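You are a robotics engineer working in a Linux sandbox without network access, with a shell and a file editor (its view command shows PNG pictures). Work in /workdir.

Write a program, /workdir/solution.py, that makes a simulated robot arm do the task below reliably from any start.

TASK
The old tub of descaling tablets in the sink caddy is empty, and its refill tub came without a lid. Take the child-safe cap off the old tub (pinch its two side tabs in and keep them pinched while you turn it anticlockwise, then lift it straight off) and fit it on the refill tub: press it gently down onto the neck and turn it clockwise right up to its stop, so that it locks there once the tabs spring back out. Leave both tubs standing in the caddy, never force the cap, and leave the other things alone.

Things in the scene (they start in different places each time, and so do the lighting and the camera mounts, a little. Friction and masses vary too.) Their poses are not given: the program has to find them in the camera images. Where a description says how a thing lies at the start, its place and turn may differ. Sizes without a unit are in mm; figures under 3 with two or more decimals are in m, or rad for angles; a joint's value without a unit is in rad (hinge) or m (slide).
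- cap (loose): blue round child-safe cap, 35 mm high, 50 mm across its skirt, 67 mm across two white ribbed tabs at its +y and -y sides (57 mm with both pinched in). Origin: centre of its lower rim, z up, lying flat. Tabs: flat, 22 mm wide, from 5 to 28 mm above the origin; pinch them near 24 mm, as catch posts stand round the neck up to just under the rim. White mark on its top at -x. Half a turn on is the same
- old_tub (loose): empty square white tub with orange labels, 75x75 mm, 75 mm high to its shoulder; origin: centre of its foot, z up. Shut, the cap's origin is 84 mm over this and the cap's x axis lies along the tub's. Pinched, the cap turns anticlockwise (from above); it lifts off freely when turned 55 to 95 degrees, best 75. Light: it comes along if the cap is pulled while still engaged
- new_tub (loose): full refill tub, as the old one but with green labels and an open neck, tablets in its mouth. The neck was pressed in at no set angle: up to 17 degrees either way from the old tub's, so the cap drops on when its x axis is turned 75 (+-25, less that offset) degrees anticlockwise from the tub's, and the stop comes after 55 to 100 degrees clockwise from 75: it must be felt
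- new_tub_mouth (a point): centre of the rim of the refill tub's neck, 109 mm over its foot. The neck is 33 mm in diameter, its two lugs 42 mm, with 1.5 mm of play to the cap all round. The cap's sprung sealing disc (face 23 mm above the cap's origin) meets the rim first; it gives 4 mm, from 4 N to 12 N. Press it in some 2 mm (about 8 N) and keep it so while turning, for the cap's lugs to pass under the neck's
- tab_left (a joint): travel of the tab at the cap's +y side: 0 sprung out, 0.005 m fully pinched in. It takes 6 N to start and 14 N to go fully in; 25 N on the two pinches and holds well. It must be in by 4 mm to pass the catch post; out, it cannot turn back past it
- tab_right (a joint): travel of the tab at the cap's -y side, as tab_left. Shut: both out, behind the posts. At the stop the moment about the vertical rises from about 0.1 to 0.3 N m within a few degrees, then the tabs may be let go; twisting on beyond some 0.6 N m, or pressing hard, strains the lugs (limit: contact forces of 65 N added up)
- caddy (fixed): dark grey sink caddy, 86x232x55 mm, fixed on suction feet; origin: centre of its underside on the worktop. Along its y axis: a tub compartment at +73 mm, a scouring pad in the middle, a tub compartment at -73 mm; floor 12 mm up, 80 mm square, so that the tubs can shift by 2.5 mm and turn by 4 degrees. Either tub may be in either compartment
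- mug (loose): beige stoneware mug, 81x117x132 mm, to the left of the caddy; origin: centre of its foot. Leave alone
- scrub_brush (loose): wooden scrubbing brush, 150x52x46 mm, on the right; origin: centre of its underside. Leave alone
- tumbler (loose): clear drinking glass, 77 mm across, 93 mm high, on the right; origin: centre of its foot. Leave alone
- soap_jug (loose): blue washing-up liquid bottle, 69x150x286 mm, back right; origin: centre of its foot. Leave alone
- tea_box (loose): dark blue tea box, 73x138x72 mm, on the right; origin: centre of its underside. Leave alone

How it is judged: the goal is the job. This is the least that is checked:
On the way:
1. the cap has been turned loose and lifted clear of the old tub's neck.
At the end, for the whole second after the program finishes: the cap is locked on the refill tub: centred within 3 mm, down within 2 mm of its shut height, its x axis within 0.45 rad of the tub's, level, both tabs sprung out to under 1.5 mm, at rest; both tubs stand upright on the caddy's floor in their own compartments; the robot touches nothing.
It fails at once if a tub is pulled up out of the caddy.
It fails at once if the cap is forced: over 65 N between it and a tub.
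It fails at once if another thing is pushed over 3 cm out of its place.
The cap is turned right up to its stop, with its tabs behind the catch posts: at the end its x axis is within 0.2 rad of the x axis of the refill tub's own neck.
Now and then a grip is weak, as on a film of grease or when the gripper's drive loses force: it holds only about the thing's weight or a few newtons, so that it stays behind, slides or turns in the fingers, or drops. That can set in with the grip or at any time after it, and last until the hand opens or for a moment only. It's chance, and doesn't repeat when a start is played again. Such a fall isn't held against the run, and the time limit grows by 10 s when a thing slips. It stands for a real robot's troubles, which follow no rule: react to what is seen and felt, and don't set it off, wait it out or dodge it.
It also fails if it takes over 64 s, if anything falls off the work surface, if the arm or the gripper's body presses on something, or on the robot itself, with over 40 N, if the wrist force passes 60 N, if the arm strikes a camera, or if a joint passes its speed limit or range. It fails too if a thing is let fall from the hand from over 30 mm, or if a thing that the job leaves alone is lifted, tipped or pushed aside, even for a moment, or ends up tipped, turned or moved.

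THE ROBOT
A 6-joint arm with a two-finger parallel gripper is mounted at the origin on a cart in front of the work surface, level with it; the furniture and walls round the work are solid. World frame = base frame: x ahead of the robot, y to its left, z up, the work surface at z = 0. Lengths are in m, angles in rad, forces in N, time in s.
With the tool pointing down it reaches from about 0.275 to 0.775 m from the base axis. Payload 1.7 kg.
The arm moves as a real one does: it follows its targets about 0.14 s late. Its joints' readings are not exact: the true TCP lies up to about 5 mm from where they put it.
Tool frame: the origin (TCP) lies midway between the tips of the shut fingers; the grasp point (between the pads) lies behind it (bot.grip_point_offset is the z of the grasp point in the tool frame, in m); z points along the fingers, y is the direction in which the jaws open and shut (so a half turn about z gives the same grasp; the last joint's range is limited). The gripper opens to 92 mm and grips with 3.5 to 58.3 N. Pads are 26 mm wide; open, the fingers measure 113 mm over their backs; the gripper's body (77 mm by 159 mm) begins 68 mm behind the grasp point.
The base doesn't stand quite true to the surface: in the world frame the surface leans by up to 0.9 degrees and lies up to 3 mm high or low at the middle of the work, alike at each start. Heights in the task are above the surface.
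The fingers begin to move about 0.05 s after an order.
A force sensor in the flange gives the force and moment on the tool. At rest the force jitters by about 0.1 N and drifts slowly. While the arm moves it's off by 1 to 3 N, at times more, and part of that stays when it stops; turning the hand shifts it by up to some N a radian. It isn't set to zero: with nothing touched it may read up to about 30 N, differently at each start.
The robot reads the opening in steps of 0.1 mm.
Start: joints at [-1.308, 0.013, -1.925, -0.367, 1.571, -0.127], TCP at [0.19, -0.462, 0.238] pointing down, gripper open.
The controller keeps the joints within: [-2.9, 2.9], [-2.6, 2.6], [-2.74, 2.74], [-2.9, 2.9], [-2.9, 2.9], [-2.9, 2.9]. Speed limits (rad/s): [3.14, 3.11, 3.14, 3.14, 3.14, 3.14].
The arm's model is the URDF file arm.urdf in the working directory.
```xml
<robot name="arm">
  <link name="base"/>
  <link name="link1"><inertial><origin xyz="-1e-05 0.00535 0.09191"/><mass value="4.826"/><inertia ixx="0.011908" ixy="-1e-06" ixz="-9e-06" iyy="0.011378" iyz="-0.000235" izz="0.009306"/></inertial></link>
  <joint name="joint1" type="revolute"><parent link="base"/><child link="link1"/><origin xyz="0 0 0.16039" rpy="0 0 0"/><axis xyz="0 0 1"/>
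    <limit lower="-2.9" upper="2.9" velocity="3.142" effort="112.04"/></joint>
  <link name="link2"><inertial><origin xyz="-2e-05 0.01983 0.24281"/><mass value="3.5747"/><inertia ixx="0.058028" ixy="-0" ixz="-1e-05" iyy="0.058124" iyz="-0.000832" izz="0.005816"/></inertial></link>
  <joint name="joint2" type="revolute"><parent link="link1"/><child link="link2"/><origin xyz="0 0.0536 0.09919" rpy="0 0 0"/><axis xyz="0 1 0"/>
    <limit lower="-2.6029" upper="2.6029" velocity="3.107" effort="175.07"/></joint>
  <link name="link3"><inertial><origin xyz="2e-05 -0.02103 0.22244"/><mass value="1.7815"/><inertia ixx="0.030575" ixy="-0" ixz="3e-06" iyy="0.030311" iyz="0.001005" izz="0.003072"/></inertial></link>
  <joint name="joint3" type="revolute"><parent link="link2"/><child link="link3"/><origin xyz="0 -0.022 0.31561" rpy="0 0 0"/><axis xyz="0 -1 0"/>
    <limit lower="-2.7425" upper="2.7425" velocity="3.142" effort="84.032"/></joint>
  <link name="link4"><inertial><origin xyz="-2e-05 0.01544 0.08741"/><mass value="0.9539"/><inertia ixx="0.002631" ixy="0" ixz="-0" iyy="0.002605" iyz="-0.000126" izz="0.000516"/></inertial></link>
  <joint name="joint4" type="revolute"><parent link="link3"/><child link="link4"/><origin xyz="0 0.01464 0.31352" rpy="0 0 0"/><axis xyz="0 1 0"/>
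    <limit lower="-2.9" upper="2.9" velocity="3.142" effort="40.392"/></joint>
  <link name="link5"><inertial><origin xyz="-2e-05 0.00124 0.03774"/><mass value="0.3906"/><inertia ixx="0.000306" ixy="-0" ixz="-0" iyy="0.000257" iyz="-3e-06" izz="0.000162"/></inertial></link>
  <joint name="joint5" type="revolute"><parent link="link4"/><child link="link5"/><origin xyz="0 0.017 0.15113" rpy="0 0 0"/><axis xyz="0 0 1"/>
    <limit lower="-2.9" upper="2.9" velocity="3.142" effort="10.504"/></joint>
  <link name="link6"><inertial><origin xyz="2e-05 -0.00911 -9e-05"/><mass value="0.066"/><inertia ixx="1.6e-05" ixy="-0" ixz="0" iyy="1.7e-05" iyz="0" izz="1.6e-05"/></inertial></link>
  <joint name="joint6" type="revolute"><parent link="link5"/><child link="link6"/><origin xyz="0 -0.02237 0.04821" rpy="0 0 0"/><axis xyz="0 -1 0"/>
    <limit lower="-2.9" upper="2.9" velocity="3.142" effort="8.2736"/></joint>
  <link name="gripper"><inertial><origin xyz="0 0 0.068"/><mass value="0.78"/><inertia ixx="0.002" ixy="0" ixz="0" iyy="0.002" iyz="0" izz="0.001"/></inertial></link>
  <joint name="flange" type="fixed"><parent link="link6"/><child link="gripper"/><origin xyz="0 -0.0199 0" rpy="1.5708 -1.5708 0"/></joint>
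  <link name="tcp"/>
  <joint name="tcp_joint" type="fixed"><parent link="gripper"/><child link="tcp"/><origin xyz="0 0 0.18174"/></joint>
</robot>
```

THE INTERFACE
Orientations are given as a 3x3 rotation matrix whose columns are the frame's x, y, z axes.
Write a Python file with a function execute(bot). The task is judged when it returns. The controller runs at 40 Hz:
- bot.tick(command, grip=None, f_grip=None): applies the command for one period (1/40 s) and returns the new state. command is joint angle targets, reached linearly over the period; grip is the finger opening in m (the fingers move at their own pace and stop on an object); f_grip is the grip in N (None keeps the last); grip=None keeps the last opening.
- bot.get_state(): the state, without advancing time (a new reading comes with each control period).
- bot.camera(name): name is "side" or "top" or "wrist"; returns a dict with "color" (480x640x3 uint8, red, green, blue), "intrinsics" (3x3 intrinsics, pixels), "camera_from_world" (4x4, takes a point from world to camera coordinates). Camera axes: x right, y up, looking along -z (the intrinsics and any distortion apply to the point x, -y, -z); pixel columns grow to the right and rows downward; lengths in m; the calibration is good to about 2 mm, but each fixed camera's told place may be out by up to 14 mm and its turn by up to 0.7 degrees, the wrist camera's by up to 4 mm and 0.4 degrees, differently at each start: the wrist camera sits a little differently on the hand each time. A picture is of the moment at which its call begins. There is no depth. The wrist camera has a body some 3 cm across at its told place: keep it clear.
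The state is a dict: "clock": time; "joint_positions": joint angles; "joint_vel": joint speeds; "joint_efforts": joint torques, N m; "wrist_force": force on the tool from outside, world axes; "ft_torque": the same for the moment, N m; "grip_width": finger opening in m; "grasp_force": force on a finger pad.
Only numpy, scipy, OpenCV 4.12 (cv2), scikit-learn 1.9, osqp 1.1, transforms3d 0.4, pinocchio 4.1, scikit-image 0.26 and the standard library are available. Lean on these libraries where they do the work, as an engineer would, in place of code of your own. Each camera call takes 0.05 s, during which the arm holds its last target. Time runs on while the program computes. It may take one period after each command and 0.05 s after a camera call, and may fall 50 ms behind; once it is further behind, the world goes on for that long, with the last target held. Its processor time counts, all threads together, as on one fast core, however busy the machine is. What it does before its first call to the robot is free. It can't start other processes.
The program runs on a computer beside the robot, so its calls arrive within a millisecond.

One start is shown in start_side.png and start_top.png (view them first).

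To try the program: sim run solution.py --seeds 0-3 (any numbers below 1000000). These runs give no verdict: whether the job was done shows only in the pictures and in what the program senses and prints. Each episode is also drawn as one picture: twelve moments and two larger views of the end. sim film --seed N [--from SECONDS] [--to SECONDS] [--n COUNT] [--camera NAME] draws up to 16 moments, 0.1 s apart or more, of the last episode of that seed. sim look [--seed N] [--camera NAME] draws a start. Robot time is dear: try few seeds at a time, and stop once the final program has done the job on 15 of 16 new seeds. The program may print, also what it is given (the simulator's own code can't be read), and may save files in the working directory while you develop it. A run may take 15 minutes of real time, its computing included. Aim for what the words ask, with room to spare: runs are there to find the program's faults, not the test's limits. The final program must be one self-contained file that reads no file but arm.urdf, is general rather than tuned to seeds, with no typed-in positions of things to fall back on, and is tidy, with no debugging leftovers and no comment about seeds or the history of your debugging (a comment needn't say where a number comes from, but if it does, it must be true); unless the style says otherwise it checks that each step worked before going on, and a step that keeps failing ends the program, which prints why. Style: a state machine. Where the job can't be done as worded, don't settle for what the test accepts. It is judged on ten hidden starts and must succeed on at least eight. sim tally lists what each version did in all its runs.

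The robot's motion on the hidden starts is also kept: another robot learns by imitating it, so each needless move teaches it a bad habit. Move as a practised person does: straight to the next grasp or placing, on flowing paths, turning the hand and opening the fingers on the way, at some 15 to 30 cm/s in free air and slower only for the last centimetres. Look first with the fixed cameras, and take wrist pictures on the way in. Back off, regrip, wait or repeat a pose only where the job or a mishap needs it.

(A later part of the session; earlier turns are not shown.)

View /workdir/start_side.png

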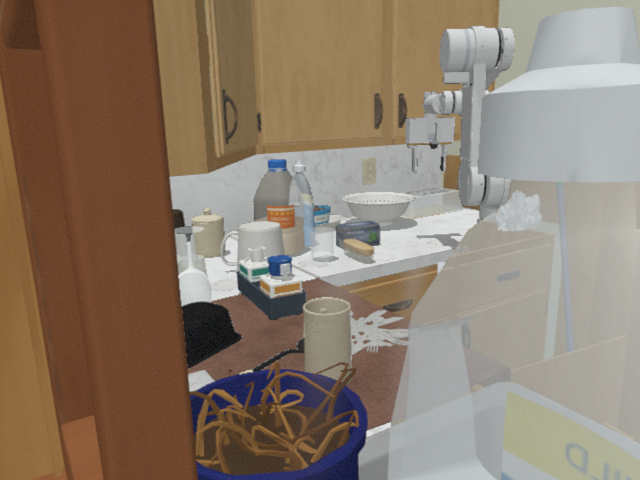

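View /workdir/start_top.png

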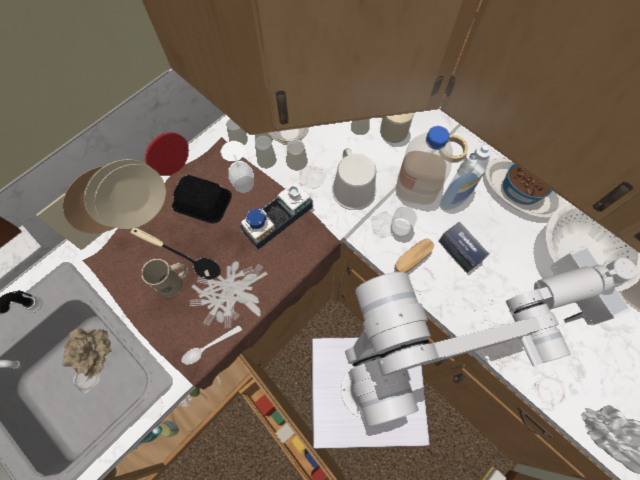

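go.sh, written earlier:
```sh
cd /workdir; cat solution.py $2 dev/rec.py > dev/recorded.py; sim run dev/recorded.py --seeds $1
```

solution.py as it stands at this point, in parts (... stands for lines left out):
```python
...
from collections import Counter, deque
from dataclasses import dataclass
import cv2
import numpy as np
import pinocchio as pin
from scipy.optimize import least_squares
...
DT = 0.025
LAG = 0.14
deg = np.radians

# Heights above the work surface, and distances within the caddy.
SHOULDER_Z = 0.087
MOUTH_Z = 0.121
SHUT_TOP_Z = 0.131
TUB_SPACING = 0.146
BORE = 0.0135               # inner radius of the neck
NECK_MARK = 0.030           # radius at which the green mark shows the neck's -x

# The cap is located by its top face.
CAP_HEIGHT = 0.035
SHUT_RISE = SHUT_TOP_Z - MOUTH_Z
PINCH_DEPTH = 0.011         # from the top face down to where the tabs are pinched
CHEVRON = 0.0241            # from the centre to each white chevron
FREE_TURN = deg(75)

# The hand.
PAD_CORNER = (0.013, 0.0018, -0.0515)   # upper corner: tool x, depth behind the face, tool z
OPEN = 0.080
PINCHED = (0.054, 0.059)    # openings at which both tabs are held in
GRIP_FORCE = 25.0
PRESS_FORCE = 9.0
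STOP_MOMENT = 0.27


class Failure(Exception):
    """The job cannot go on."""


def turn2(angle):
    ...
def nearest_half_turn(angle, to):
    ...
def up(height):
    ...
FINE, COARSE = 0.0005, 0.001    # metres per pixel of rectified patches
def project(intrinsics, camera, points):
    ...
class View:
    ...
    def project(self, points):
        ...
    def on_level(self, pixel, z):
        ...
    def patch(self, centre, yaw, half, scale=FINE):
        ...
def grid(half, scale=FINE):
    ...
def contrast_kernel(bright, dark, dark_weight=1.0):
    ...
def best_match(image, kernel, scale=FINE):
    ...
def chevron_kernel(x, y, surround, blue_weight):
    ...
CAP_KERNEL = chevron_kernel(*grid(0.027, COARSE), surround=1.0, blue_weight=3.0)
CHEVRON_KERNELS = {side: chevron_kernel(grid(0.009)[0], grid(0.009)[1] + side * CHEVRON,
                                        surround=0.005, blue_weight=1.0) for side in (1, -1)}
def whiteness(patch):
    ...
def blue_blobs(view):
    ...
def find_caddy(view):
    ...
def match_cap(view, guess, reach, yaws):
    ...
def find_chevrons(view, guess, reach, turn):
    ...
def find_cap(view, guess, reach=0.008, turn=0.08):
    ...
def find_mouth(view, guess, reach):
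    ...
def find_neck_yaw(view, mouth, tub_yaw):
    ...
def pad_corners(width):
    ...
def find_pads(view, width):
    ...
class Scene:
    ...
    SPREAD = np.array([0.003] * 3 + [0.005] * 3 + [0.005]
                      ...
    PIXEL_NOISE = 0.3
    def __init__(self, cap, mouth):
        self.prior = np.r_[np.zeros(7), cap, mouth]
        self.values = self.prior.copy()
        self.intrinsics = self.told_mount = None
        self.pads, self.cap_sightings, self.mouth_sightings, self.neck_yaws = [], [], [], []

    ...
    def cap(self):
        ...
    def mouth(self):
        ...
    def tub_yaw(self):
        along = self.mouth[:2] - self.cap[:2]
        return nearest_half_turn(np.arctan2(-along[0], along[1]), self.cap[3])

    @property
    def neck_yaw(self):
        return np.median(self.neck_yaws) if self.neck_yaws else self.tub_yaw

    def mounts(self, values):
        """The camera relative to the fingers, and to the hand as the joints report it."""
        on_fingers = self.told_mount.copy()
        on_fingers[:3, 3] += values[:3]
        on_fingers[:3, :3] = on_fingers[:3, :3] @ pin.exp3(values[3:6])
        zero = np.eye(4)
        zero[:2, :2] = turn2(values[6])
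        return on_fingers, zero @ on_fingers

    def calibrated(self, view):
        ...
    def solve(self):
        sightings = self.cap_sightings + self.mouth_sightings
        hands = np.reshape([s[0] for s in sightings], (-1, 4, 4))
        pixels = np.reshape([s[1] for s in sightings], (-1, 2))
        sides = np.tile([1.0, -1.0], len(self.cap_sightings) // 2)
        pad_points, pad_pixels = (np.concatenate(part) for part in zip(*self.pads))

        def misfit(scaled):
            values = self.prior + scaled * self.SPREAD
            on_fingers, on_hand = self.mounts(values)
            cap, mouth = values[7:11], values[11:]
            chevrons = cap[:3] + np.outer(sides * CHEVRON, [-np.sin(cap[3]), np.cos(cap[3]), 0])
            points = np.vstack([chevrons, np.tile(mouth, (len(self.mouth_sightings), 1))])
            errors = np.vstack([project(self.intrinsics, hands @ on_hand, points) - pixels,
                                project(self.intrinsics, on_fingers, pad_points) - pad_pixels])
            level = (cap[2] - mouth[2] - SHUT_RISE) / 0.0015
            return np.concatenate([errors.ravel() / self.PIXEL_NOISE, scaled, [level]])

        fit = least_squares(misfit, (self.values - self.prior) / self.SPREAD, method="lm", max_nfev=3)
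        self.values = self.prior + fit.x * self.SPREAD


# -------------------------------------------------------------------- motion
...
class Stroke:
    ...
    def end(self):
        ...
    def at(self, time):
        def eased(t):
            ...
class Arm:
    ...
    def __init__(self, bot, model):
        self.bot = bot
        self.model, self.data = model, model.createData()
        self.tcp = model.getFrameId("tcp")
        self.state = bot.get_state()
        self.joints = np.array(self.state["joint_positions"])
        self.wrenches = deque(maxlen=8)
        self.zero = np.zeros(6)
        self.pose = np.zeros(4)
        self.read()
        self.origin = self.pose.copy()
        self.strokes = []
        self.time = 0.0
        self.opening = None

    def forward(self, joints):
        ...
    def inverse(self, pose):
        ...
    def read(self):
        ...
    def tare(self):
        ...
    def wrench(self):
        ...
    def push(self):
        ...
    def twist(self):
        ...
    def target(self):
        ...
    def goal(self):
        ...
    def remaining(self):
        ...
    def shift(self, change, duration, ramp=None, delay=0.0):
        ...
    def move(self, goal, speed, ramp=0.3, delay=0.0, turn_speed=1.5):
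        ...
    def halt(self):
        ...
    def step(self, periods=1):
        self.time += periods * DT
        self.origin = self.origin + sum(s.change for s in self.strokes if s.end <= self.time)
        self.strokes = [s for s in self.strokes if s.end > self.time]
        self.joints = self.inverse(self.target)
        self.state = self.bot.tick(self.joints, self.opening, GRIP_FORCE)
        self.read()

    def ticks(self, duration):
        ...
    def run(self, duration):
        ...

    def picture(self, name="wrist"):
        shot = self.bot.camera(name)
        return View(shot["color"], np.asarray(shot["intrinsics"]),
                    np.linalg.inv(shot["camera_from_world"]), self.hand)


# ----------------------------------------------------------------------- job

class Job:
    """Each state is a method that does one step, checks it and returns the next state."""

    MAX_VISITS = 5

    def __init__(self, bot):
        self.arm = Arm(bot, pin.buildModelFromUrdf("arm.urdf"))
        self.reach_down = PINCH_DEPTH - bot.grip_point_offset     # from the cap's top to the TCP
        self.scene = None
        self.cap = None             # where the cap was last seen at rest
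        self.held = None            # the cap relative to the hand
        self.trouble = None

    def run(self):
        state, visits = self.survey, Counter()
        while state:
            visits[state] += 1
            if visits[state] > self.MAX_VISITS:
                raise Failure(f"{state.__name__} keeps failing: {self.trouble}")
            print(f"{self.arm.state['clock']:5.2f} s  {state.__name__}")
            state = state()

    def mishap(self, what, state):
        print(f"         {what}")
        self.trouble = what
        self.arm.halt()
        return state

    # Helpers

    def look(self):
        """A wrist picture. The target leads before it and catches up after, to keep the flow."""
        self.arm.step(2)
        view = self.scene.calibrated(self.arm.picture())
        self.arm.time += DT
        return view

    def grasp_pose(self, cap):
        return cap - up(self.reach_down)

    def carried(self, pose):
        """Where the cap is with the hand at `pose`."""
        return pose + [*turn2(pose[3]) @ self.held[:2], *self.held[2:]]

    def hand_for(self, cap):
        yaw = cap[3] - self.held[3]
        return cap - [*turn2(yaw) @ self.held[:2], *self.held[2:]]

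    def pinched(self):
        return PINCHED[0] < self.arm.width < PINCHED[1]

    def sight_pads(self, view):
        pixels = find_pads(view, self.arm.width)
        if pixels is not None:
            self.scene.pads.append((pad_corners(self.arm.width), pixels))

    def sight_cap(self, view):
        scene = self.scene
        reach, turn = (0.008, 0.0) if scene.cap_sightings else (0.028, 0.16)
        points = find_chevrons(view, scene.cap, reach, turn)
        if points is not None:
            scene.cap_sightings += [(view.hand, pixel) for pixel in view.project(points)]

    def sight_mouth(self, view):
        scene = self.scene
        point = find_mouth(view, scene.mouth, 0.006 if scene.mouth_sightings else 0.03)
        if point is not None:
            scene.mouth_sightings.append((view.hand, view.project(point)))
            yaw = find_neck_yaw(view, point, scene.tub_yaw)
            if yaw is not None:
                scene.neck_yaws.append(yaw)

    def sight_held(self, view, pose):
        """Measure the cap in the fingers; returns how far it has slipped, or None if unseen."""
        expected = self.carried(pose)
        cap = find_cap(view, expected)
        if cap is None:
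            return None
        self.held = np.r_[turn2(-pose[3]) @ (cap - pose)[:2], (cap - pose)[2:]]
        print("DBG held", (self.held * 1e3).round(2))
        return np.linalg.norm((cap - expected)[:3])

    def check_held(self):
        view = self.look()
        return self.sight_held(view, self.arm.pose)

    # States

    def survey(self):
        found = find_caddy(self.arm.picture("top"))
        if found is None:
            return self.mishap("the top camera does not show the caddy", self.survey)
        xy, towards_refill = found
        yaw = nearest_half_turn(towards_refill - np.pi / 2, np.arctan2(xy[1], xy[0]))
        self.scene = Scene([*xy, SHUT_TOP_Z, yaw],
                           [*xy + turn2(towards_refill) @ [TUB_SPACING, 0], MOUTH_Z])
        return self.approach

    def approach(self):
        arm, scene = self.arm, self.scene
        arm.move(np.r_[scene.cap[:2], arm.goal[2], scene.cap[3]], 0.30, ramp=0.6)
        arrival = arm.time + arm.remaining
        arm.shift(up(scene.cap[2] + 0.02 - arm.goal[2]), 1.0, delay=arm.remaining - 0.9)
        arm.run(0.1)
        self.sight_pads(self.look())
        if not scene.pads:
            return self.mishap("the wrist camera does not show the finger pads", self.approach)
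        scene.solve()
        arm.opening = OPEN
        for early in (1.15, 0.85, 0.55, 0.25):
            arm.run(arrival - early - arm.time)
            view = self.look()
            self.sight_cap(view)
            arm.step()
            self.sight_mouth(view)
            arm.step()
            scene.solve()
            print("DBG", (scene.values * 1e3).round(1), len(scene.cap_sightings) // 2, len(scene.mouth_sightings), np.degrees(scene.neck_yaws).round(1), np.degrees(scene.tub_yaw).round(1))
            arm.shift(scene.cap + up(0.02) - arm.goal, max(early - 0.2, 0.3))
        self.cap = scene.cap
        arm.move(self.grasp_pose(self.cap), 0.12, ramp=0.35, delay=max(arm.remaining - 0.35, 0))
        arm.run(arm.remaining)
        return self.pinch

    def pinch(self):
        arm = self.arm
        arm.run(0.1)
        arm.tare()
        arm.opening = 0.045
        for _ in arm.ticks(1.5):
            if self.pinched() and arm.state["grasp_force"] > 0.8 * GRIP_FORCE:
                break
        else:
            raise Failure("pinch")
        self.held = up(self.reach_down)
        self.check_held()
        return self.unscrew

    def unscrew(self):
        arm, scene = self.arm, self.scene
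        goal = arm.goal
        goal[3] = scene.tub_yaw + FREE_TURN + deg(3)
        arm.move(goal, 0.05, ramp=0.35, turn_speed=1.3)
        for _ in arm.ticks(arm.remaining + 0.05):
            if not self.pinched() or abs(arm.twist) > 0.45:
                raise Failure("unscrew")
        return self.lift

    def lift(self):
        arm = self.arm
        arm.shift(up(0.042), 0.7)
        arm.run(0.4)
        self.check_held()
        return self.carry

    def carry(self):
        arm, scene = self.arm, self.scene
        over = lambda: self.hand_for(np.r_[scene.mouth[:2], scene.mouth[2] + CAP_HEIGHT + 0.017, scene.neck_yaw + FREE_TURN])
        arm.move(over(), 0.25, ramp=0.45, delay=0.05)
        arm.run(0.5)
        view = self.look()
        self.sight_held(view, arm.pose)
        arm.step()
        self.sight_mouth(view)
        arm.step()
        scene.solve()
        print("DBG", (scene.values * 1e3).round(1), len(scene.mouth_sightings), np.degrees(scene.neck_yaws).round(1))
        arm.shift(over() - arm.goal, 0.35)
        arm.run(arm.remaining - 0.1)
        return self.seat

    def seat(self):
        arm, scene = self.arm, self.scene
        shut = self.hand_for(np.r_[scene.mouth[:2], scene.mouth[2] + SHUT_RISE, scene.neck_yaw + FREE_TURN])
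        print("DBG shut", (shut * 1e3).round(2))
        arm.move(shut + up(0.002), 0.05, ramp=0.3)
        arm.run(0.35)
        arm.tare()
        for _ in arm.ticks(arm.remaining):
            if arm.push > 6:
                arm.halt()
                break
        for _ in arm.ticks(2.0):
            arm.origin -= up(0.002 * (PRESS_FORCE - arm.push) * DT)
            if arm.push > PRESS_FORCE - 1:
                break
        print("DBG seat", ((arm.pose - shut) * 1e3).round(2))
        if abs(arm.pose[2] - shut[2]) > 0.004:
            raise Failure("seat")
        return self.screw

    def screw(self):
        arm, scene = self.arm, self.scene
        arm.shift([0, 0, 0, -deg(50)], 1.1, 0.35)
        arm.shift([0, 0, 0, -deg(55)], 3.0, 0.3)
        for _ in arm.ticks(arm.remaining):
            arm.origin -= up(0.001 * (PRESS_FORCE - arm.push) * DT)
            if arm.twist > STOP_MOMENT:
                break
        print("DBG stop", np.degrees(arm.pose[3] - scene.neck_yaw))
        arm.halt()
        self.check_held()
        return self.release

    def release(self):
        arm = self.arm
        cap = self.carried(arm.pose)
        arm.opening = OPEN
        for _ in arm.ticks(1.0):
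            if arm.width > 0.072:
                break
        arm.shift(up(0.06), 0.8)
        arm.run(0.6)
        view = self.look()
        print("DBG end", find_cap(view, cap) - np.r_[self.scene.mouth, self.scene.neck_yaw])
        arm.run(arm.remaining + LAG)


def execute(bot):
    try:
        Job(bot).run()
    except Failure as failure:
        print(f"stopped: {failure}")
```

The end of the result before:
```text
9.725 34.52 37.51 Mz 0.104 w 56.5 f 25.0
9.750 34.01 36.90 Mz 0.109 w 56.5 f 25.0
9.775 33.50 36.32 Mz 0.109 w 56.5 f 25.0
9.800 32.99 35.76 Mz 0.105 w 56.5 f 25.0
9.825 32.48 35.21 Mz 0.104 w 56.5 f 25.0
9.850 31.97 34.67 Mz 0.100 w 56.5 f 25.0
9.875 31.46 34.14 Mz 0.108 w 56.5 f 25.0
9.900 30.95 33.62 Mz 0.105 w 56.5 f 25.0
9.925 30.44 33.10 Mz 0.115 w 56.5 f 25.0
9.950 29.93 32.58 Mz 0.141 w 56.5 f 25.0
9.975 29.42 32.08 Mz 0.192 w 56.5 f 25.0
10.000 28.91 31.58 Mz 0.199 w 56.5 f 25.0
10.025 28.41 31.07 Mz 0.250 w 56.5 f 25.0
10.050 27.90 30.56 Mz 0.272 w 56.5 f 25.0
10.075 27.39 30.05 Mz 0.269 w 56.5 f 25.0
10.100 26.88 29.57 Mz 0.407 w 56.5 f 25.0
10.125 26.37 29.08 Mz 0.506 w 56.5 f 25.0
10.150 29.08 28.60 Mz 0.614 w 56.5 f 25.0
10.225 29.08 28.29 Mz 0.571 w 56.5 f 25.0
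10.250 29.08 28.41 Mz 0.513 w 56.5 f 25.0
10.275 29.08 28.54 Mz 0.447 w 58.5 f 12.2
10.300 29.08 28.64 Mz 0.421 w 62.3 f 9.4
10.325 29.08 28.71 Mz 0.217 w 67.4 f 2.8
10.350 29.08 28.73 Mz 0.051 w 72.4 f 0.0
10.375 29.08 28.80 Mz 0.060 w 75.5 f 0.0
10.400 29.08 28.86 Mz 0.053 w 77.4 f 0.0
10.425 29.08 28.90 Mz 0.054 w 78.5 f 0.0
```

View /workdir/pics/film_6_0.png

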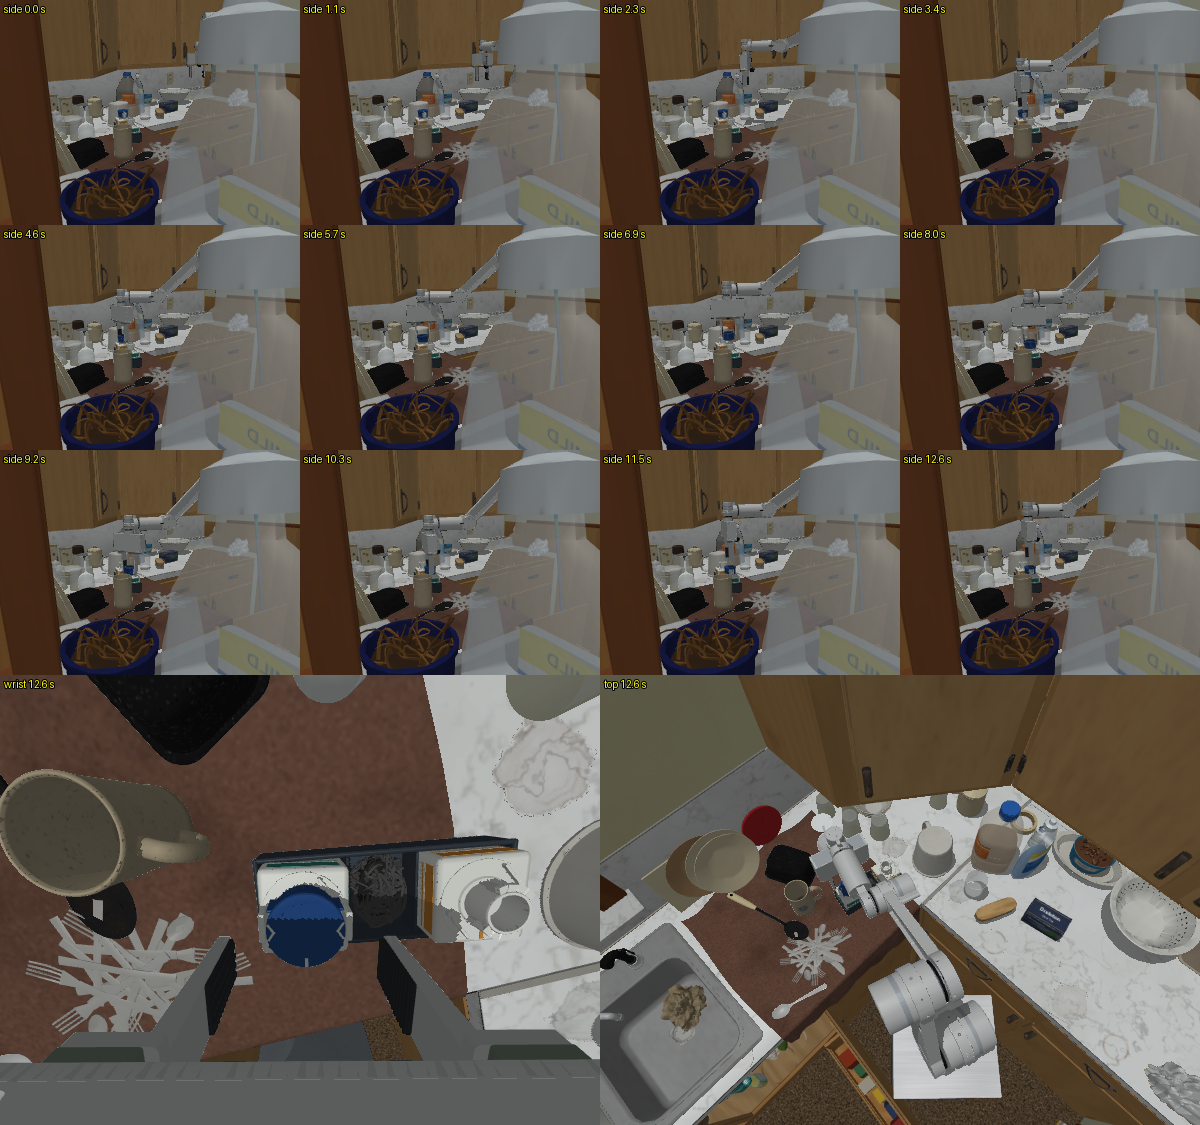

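```bash
cd /workdir; python - <<'E'
s=open('solution.py').read()
a=s.index('# ----------------------------------------------------------------------- job')
s=s[:a]+'''# ----------------------------------------------------------------------- job

class Job:
    """Each state is a method that does one step, checks it and returns the next state."""

    MAX_VISITS = 6

    def __init__(self, bot):
        self.arm = Arm(bot, pin.buildModelFromUrdf("arm.urdf"))
        self.reach_down = PINCH_DEPTH - bot.grip_point_offset     # from the cap's top to the TCP
        self.scene = None
        self.cap = None             # where the cap last rested
        self.held = None            # the cap relative to the hand
        self.trouble = None

    def run(self):
        state, visits = self.survey, Counter()
        while state:
            visits[state] += 1
            if visits[state] > self.MAX_VISITS:
                raise Failure(f"{state.__name__} keeps failing: {self.trouble}")
            print(f"{self.arm.state['clock']:5.2f} s  {state.__name__}")
            state = state()

    def mishap(self, what, state):
        print(f"         {what}")
        self.trouble = what
        self.arm.halt()
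        return state

    # Poses

    def grasp_pose(self, cap):
        return cap - up(self.reach_down)

    def carried(self):
        """Where the held cap is now."""
        pose = self.arm.pose
        return pose + [*turn2(pose[3]) @ self.held[:2], *self.held[2:]]

    def hand_for(self, cap):
        """The hand pose that puts the held cap at `cap`."""
        return cap - [*turn2(cap[3] - self.held[3]) @ self.held[:2], *self.held[2:]]

    def over_mouth(self, rise):
        """The cap, turned so that it drops on, with its top `rise` above the mouth."""
        return np.r_[self.scene.mouth, self.scene.neck_yaw + FREE_TURN] + up(rise)

    @staticmethod
    def on_neck(cap, axis):
        return np.linalg.norm(cap[:2] - axis[:2]) < 0.010 and cap[2] < SHUT_TOP_Z + 0.012

    # Senses

    def pinched(self):
        return PINCHED[0] < self.arm.width < PINCHED[1]

    def emptied(self):
        return self.arm.width <= PINCHED[0]

    def look(self):
        """A wrist picture. The target leads before it and catches up after, to keep the flow."""
        self.arm.step(2)
        view = self.scene.calibrated(self.arm.picture())
        self.arm.time += DT
        return view

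    def sight_pads(self, view):
        pixels = find_pads(view, self.arm.width)
        if pixels is not None:
            self.scene.pads.append((pad_corners(self.arm.width), pixels))

    def sight_cap(self, view):
        scene = self.scene
        reach, turn = (0.008, 0.0) if scene.cap_sightings else (0.028, 0.16)
        points = find_chevrons(view, scene.cap, reach, turn)
        if points is not None:
            scene.cap_sightings += [(view.hand, pixel) for pixel in view.project(points)]

    def sight_mouth(self, view):
        scene = self.scene
        point = find_mouth(view, scene.mouth, 0.006 if scene.mouth_sightings else 0.03)
        if point is not None:
            scene.mouth_sightings.append((view.hand, view.project(point)))
            yaw = find_neck_yaw(view, point, scene.tub_yaw)
            if yaw is not None:
                scene.neck_yaws.append(yaw)

    def sight_tubs(self):
        """One picture for the scene's fit, with the work spread over control periods."""
        view = self.look()
        self.sight_cap(view)
        self.arm.step()
        self.sight_mouth(view)
        self.arm.step()
        self.scene.solve()

    def sight_held(self, view):
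        """Measure the cap in the fingers; True if it is still where it was."""
        expected = self.carried()
        cap = find_cap(view, expected)
        if cap is None:
            return False
        offset = cap - self.arm.pose
        self.held = np.r_[turn2(-self.arm.pose[3]) @ offset[:2], offset[2:]]
        print("DBG held", (self.held * 1e3).round(2))
        return np.linalg.norm((cap - expected)[:3]) < 0.002 and abs(cap[3] - expected[3]) < deg(5)

    def open_hand(self):
        self.arm.opening = OPEN
        if not any(self.arm.width > OPEN - 0.008 for _ in self.arm.ticks(1.0)):
            raise Failure("the fingers do not open")

    def keep_pressing(self, gain):
        self.arm.origin -= up(gain * (PRESS_FORCE - self.arm.push) * DT)

    # States of the job

    def survey(self):
        found = find_caddy(self.arm.picture("top"))
        if found is None:
            return self.mishap("the top camera does not show the caddy", self.survey)
        xy, towards_refill = found
        yaw = nearest_half_turn(towards_refill - np.pi / 2, np.arctan2(xy[1], xy[0]))
        self.scene = Scene([*xy, SHUT_TOP_Z, yaw],
                           [*xy + turn2(towards_refill) @ [TUB_SPACING, 0], MOUTH_Z])
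        return self.approach

    def approach(self):
        arm, scene = self.arm, self.scene
        arm.move(np.r_[scene.cap[:2], arm.goal[2], scene.cap[3]], 0.30, ramp=0.6)
        arrival = arm.time + arm.remaining
        arm.shift(self.grasp_pose(scene.cap) - arm.goal, 1.5, 0.6, delay=arm.remaining - 0.85)
        self.sight_pads(self.look())
        arm.opening = OPEN
        if not scene.pads:
            return self.mishap("the wrist camera does not show the finger pads", self.approach)
        arm.step()
        scene.solve()
        for early in (0.95, 0.7, 0.45, 0.2):
            arm.run(arrival - early - arm.time)
            self.sight_tubs()
            arm.shift(self.grasp_pose(scene.cap) - arm.goal, max(early - 0.15, 0.3))
        print("DBG", (scene.values * 1e3).round(1), len(scene.cap_sightings) // 2, len(scene.mouth_sightings), np.degrees(scene.neck_yaws).round(1), np.degrees(scene.tub_yaw).round(1))
        if not scene.complete:
            return self.mishap("the cap and the mouth were not both seen well", self.inspect)
        self.cap = scene.cap
        return self.pinch

    def pinch(self):
        """Finish the way down to the resting cap and close on its tabs."""
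        arm, scene = self.arm, self.scene
        arm.tare()
        for _ in arm.ticks(arm.remaining):
            if arm.push > 10:
                return self.mishap("the fingers struck something", self.recover)
        arm.run(0.05)
        arm.tare()
        arm.opening = CLOSED
        firm = any(self.pinched() and arm.state["grasp_force"] > 0.8 * GRIP_FORCE for _ in arm.ticks(0.6))
        if not firm:
            return self.mishap("the tabs did not go in", self.regrip)
        self.held = up(self.reach_down)
        self.sight_held(self.look())
        if self.on_neck(self.cap, scene.cap):
            return self.unscrew
        return self.press if self.on_neck(self.cap, scene.mouth) else self.lift

    def unscrew(self):
        arm = self.arm
        loose = self.scene.tub_yaw + FREE_TURN + TUB_PLAY
        if abs(loose - self.carried()[3]) > deg(8):
            arm.move(np.r_[arm.goal[:3], loose - self.held[3]], 0.05, ramp=0.35, turn_speed=1.3)
            for _ in arm.ticks(arm.remaining - 0.1):
                if not self.pinched() or abs(arm.twist) > 0.3:
                    self.cap = self.carried()
                    return self.mishap("the cap does not turn freely", self.regrip)
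        steady = self.sight_held(self.look())
        self.cap = self.carried()
        if not steady or abs(loose - self.cap[3]) > deg(15):
            return self.mishap("the cap did not turn with the hand", self.regrip)
        self.cap[3] = loose
        return self.lift

    def lift(self):
        arm = self.arm
        rise = self.hand_for(self.over_mouth(CARRY_RISE))[2] - arm.goal[2]
        arm.shift(up(rise), 0.4 + rise / 0.085, 0.4)
        for _ in arm.ticks(arm.remaining - 0.3):
            if not self.pinched():
                return self.mishap("the grip gave way", self.put_back)
            if arm.push < -8:
                return self.mishap("the cap is still caught", self.put_back)
        if not self.sight_held(self.look()):
            return self.mishap("the cap slid in the fingers", self.put_back)
        return self.carry

    def carry(self):
        arm = self.arm
        arm.move(self.hand_for(self.over_mouth(CARRY_RISE)), 0.25, ramp=0.45)
        for _ in arm.ticks(arm.remaining - 0.55):
            if self.emptied():
                return self.mishap("the cap fell", self.recover)
        view = self.look()
        self.sight_held(view)
        arm.step()
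        self.sight_mouth(view)
        arm.step()
        self.scene.solve()
        print("DBG", (self.scene.values * 1e3).round(1), len(self.scene.mouth_sightings), np.degrees(self.scene.neck_yaws).round(1))
        arm.shift(self.hand_for(self.over_mouth(CARRY_RISE)) - arm.goal, 0.35)
        return self.seat

    def seat(self):
        """Lower the cap over the neck until the sealing disc is about to meet the rim."""
        arm = self.arm
        arm.run(arm.remaining - 0.3)
        arm.move(self.hand_for(self.over_mouth(SHUT_RISE + 0.001)), 0.05, ramp=0.35)
        for _ in arm.ticks(arm.remaining):
            if self.emptied():
                return self.mishap("the cap fell", self.recover)
            rise = self.carried()[2] - self.scene.mouth[2]
            if rise > CAP_HEIGHT + 0.005:
                arm.tare()
            elif arm.push > 5:
                if rise > SHUT_RISE + 0.005:
                    return self.mishap("the cap landed on the edge of the neck", self.realign)
                arm.halt()
                break
        return self.press

    def press(self):
        arm = self.arm
        for _ in arm.ticks(2.5):
            self.keep_pressing(0.002)
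            self.cap = self.carried()
            rise = self.cap[2] - self.scene.mouth[2]
            if not self.pinched():
                return self.mishap("the grip gave way", self.regrip)
            if rise < SHUT_RISE - 0.004:
                return self.mishap("the fingers slide down the cap", self.regrip)
            if arm.push > PRESS_FORCE - 1:
                print("DBG pressed", ((self.cap - self.over_mouth(SHUT_RISE)) * 1e3).round(2))
                if rise > SHUT_RISE + 0.004:
                    return self.mishap("the cap does not go down on the neck", self.realign)
                return self.screw
        return self.mishap("the sealing disc was not felt", self.regrip)

    def screw(self):
        """Turn briskly to just short of where the stop may be, then creep until it is felt."""
        arm, scene = self.arm, self.scene
        doubt = deg(5) if scene.neck_yaws else deg(22)
        first, last = scene.neck_yaw + doubt, scene.neck_yaw - doubt - 2 * TUB_PLAY - deg(5)
        yaw = self.carried()[3]
        if yaw > first:
            duration = (yaw - first) / 1.2 + 0.4
            arm.shift([0, 0, 0, min(first - yaw + CREEP * duration, 0)], duration, 0.4)
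        arm.shift([0, 0, 0, -10 * CREEP], 10.1, 0.1)
        for _ in arm.ticks(10):
            self.keep_pressing(0.001)
            self.cap = self.carried()
            if not self.pinched():
                return self.mishap("the grip gave way", self.regrip)
            if self.cap[2] - scene.mouth[2] < SHUT_RISE - 0.005:
                return self.mishap("the fingers slide down the cap", self.regrip)
            if arm.twist > STOP_MOMENT or self.cap[3] < last:
                break
        felt = arm.twist > STOP_MOMENT
        arm.halt()
        print("DBG stop", np.degrees(self.cap[3] - scene.neck_yaw))
        if not felt:
            return self.mishap("the stop was not felt", self.regrip)
        if self.cap[3] > first + deg(3):
            return self.mishap("the cap jams before its stop", self.back_off)
        return self.release

    def release(self):
        """Ease the pinch, feel both tabs push the fingers apart, and leave."""
        arm, scene = self.arm, self.scene
        arm.grip_force = LIGHT_GRIP
        sprung = any(arm.width > TABS_OUT for _ in arm.ticks(0.5))
        arm.grip_force = GRIP_FORCE
        if not sprung:
            return self.mishap("the tabs do not spring out", self.regrip)
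        self.open_hand()
        arm.shift(up(0.05), 0.7)
        arm.run(0.5)
        cap = find_cap(self.look(), self.cap)
        arm.run(arm.remaining + LAG)
        if cap is None:
            return self.mishap("the cap is not seen on the refill tub", self.recover)
        print("DBG end", (cap - np.r_[scene.mouth, scene.neck_yaw]) * 1e3, np.degrees(cap[3] - self.cap[3]))
        if abs(cap[2] - scene.mouth[2] - SHUT_RISE) > 0.003 or cap[3] - self.cap[3] > deg(8):
            return self.mishap("the cap did not stay shut", self.regrip)
        print("the cap is locked on the refill tub")
        return None

    # States after a mishap

    def inspect(self):
        """Look at both tubs from above the caddy, then go down to the cap."""
        arm, scene = self.arm, self.scene
        middle = (scene.cap[:2] + scene.mouth[:2]) / 2
        for back in (0.02, 0.05):
            arm.move(np.r_[middle - turn2(scene.cap[3]) @ [back, 0], LOOKOUT_Z, scene.cap[3]], 0.2)
            arm.run(arm.remaining)
            self.sight_tubs()
        if not scene.complete:
            scene.forget_sightings()
            return self.mishap("the cap and the mouth are not both seen", self.inspect)
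        self.cap = scene.cap
        self.descend_to_cap()
        return self.pinch

    def descend_to_cap(self):
        arm = self.arm
        grasp = self.grasp_pose(self.cap)
        arm.move(np.r_[grasp[:2], arm.goal[2], grasp[3]], 0.2)
        arm.move(grasp, 0.12, ramp=0.4, delay=max(arm.remaining - 0.3, 0))

    def put_back(self):
        """Lower a badly held cap to where it was picked up."""
        arm = self.arm
        if not self.emptied():
            arm.move(self.grasp_pose(self.cap) + up(0.002), 0.05)
            arm.tare()
            for _ in arm.ticks(arm.remaining):
                if arm.push > 6:
                    arm.halt()
                    break
        return self.regrip

    def regrip(self):
        """Let go of the resting cap, see where it is and set the fingers at its tabs again."""
        arm = self.arm
        self.open_hand()
        view = self.look()
        cap = find_cap(view, self.cap, reach=0.012, turn=0.4)
        if cap is None:
            return self.mishap("the cap is not under the hand", self.recover)
        print("DBG regrip", ((cap - self.cap) * 1e3).round(1))
        self.cap = cap
        if np.abs((self.grasp_pose(cap) - arm.goal) / (0.001, 0.001, 0.002, deg(2))).max() > 1:
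            arm.move(self.grasp_pose(cap), 0.08, ramp=0.25)
        return self.pinch

    def back_off(self):
        """Turn a jammed cap back a little, so that it can be pressed in again."""
        arm = self.arm
        arm.shift([0, 0, 0, min(deg(12), self.over_mouth(0)[3] - self.cap[3])], 0.5)
        arm.run(arm.remaining)
        return self.press

    def realign(self):
        """Raise the cap, draw it back until the mouth shows, and measure both afresh."""
        arm, scene = self.arm, self.scene
        arm.move(self.hand_for(self.over_mouth(CARRY_RISE + 0.025)), 0.12)
        arm.shift([*turn2(arm.goal[3]) @ [-0.04, 0], 0, 0], 0.6, delay=arm.remaining - 0.25)
        arm.run(arm.remaining)
        if self.emptied():
            return self.mishap("the cap fell", self.recover)
        view = self.look()
        self.sight_held(view)
        point = find_mouth(view, scene.mouth, 0.012)
        if point is not None:
            scene.mouth_sightings = [(view.hand, view.project(point))]
            scene.solve()
        arm.move(self.hand_for(self.over_mouth(CARRY_RISE)), 0.15)
        return self.seat

    def recover(self):
        raise Failure("recover")


def execute(bot):
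    try:
        Job(bot).run()
    except Failure as failure:
        print(f"stopped: {failure}")
'''
s=s.replace('''PINCHED = (0.054, 0.059)    # openings at which both tabs are held in
GRIP_FORCE = 25.0
PRESS_FORCE = 9.0
STOP_MOMENT = 0.27
''','''CLOSED = 0.048
PINCHED = (0.055, 0.0585)   # openings at which both tabs are held in
TABS_OUT = 0.0655
GRIP_FORCE = 25.0
LIGHT_GRIP = 3.5            # less than the tabs' springs
PRESS_FORCE = 9.0
STOP_MOMENT = 0.25
CREEP = deg(8)              # turning speed while feeling for the stop
CARRY_RISE = CAP_HEIGHT + 0.017     # of the carried cap's top over the mouth
LOOKOUT_Z = 0.21
''')
s=s.replace("TUB_SPACING = 0.146\n","TUB_SPACING = 0.146\nTUB_PLAY = deg(4)\n")
s=s.replace("self.opening = None\n","self.opening = None\n        self.grip_force = GRIP_FORCE\n").replace("self.opening, GRIP_FORCE)","self.opening, self.grip_force)")
s=s.replace('''    def mounts(self''','''    @property
    def complete(self):
        spacing = np.linalg.norm(self.mouth[:2] - self.cap[:2])
        return (len(self.cap_sightings) >= 4 and len(self.mouth_sightings) >= 2
                and abs(spacing - TUB_SPACING) < 0.008 and self.worst_error < 2.0)

    def forget_sightings(self):
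        self.cap_sightings, self.mouth_sightings, self.neck_yaws = [], [], []
        self.values[7:] = self.prior[7:]

    def mounts(self''')
s=s.replace("        self.values = self.prior + fit.x * self.SPREAD\n","        self.values = self.prior + fit.x * self.SPREAD\n        self.worst_error = np.abs(fit.fun[:pixels.size]).max(initial=0) * self.PIXEL_NOISE\n        print('DBG err %.2f' % self.worst_error, end=' ')\n")
s=s.replace("        self.intrinsics = self.told_mount = None\n","        self.intrinsics = self.told_mount = None\n        self.worst_error = 0.0      # pixels\n")
open('solution.py','w').write(s)
E
cat >> dev/rec.py <<'E'
        L=[l[2] for l in r.log];mz=np.array([s['ft_torque'][2] for s in L]);print('Mz peak %.2f'%(np.abs(mz-np.median(mz[120:140])).max()))
E
sh dev/go.sh 1-4
```

```text
seed 1: ran (13.37 s)
  peaks (forces smoothed over 0.04 s; joint_speed as a share of its limit): {'wrist_N': 2.71, 'joint_speed': 0.33}
  printed:
     0.00 s  survey
     0.00 s  approach
    DBG err 0.00 DBG err 0.29 DBG err 0.29 DBG err 0.29 DBG err 0.29 DBG [   1.5    2.3    0.1    3.     1.5   -4.3    0.1  534.4  256.7   90.4 1121.8  393.8  332.1   81.3] 1 1 [] 61.8
             the cap and the mouth were not both seen well
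     3.17 s  inspect
    DBG err 0.29 DBG err 0.29          the cap and the mouth are not both seen
     4.83 s  inspect
    DBG err 0.01 DBG err 0.11          the cap and the mouth are not both seen
     6.28 s  inspect
    DBG err 0.01 DBG err 0.09          the cap and the mouth are not both seen
     7.72 s  inspect
    DBG err 0.01 DBG err 0.09          the cap and the mouth are not both seen
     9.18 s  inspect
    DBG err 0.01 DBG err 0.09          the cap and the mouth are not both seen
    10.62 s  inspect
    DBG err 0.01 DBG err 0.10          the cap and the mouth are not both seen
    stopped: inspect keeps failing: the cap and the mouth are not both seen
    gaps []
    dev/r_02f4.pkl
    Mz peak 0.07
seed 2: ran (13.6 s)
  peaks (forces smoothed over 0.04 s; joint_speed as a share of its limit): {'wrist_N': 10.28, 'joint_speed': 0.41}
  printed:
     0.00 s  survey
     0.00 s  approach
    DBG err 0.00 DBG err 0.01 DBG err 0.04 DBG err 0.10 DBG err 0.32 DBG [  3.1  -0.7  -0.8   0.1   3.6   3.1  -1.7 563.8 175.2 131.5 344.4 513.3 311.5 121.2] 4 3 [23.4 23.8 24.4] 20.3
     3.08 s  pinch
    DBG held [-0.55 -0.02 21.61 -5.44]
     4.08 s  unscrew
    DBG held [-0.44  0.02 21.67 -6.1 ]
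     5.47 s  lift
    DBG held [-0.43 -0.08 21.62 -1.93]
     6.15 s  carry
    DBG held [-0.39 -0.03 21.65 -5.15]
    DBG err 0.33 DBG [  3.1  -0.4  -0.8   0.2   5.5   2.7  -2.4 563.9 175.5 131.9 344.2 513.3 311.9 121.4] 4 [23.4 23.8 24.4 26. ]
     6.80 s  seat
     8.10 s  press
    DBG pressed [ 1.22  0.54  0.29 -0.04]
     8.78 s  screw
    DBG stop -2.1694075280220386
    11.28 s  release
    DBG end [  0.3972175    0.4445781   10.92808244 -13.73109844] 1.382673539057239
    the cap is locked on the refill tub
    gaps []
    dev/r_573f.pkl
    Mz peak 0.29
seed 3: ran (13.15 s)
  peaks (forces smoothed over 0.04 s; joint_speed as a share of its limit): {'wrist_N': 9.87, 'joint_speed': 0.41}
  printed:
     0.00 s  survey
     0.00 s  approach
    DBG err 0.00 DBG err 0.00 DBG err 0.06 DBG err 0.18 DBG err 0.15 DBG [  0.3  -0.7   1.3   0.4   0.6   0.3  -2.3 580.5 161.8 131.4 564.  499.3 283.7 121. ] 4 3 [35.8 35.9 36.6] 33.6
     3.00 s  pinch
    DBG held [ 0.36  0.05 21.87  0.51]
     4.00 s  unscrew
    DBG held [ 0.43  0.08 21.8  -0.94]
     5.40 s  lift
    DBG held [ 0.38 -0.03 21.75  3.3 ]
     6.08 s  carry
    DBG held [ 0.35 -0.02 21.64  2.03]
    DBG err 0.15 DBG [ -0.1  -0.7   1.    4.1   0.3   0.4  -3.  580.9 162.  131.6 565.3 499.8 283.8 121.2] 4 [35.8 35.9 36.6 38.5]
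     6.72 s  seat
     8.03 s  press
    DBG pressed [ 0.81  0.3   0.25 -0.04]
     8.43 s  screw
    DBG stop -1.3720368479930019
    10.82 s  release
    DBG end [ 1.35659711  0.38673755 10.59211199 -7.22179659] 0.9582583827357358
    the cap is locked on the refill tub
    gaps []
    dev/r_7b5c.pkl
    Mz peak 0.26
seed 4: ran (13.37 s)
  peaks (forces smoothed over 0.04 s; joint_speed as a share of its limit): {'wrist_N': 10.73, 'joint_speed': 0.41}
  printed:
     0.00 s  survey
     0.00 s  approach
    DBG err 0.00 DBG err 0.01 DBG err 0.06 DBG err 0.14 DBG err 0.14 DBG [ -0.2  -0.4  -3.2  -0.4   1.1  -1.5  -0.4 519.1 159.6 130.8 419.7 457.6 291.6 120.1] 4 3 [37.  37.4 37.7] 25.0
     2.90 s  pinch
    DBG held [ 0.59  0.03 22.11 -1.1 ]
     3.90 s  unscrew
    DBG held [ 0.71  0.08 22.13 -2.59]
     5.30 s  lift
    DBG held [ 0.65 -0.02 22.    0.24]
     5.97 s  carry
    DBG held [ 0.68  0.04 21.98 -1.52]
    DBG err 0.14 DBG [ -0.8  -0.3  -3.6   5.3   2.   -1.5  -1.9 519.8 159.9 131.2 421.3 458.4 291.6 120.7] 4 [37.  37.4 37.7 39.5]
     6.62 s  seat
     7.92 s  press
    DBG pressed [ 0.84  0.34  0.46 -0.01]
     8.32 s  screw
    DBG stop -3.9249695249985153
    11.05 s  release
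    DBG end [  1.49836667   0.51942668  10.85159793 -41.20581764] 1.564050082853209
    the cap is locked on the refill tub
    gaps []
    dev/r_677f.pkl
    Mz peak 0.31
seed 1 drawn, picture: /workdir/pics/film_10_1.png
seed 2 drawn, picture: /workdir/pics/film_10_2.png
seed 3 drawn, picture: /workdir/pics/film_10_3.png
seed 4 drawn, picture: /workdir/pics/film_10_4.png
4 run
```

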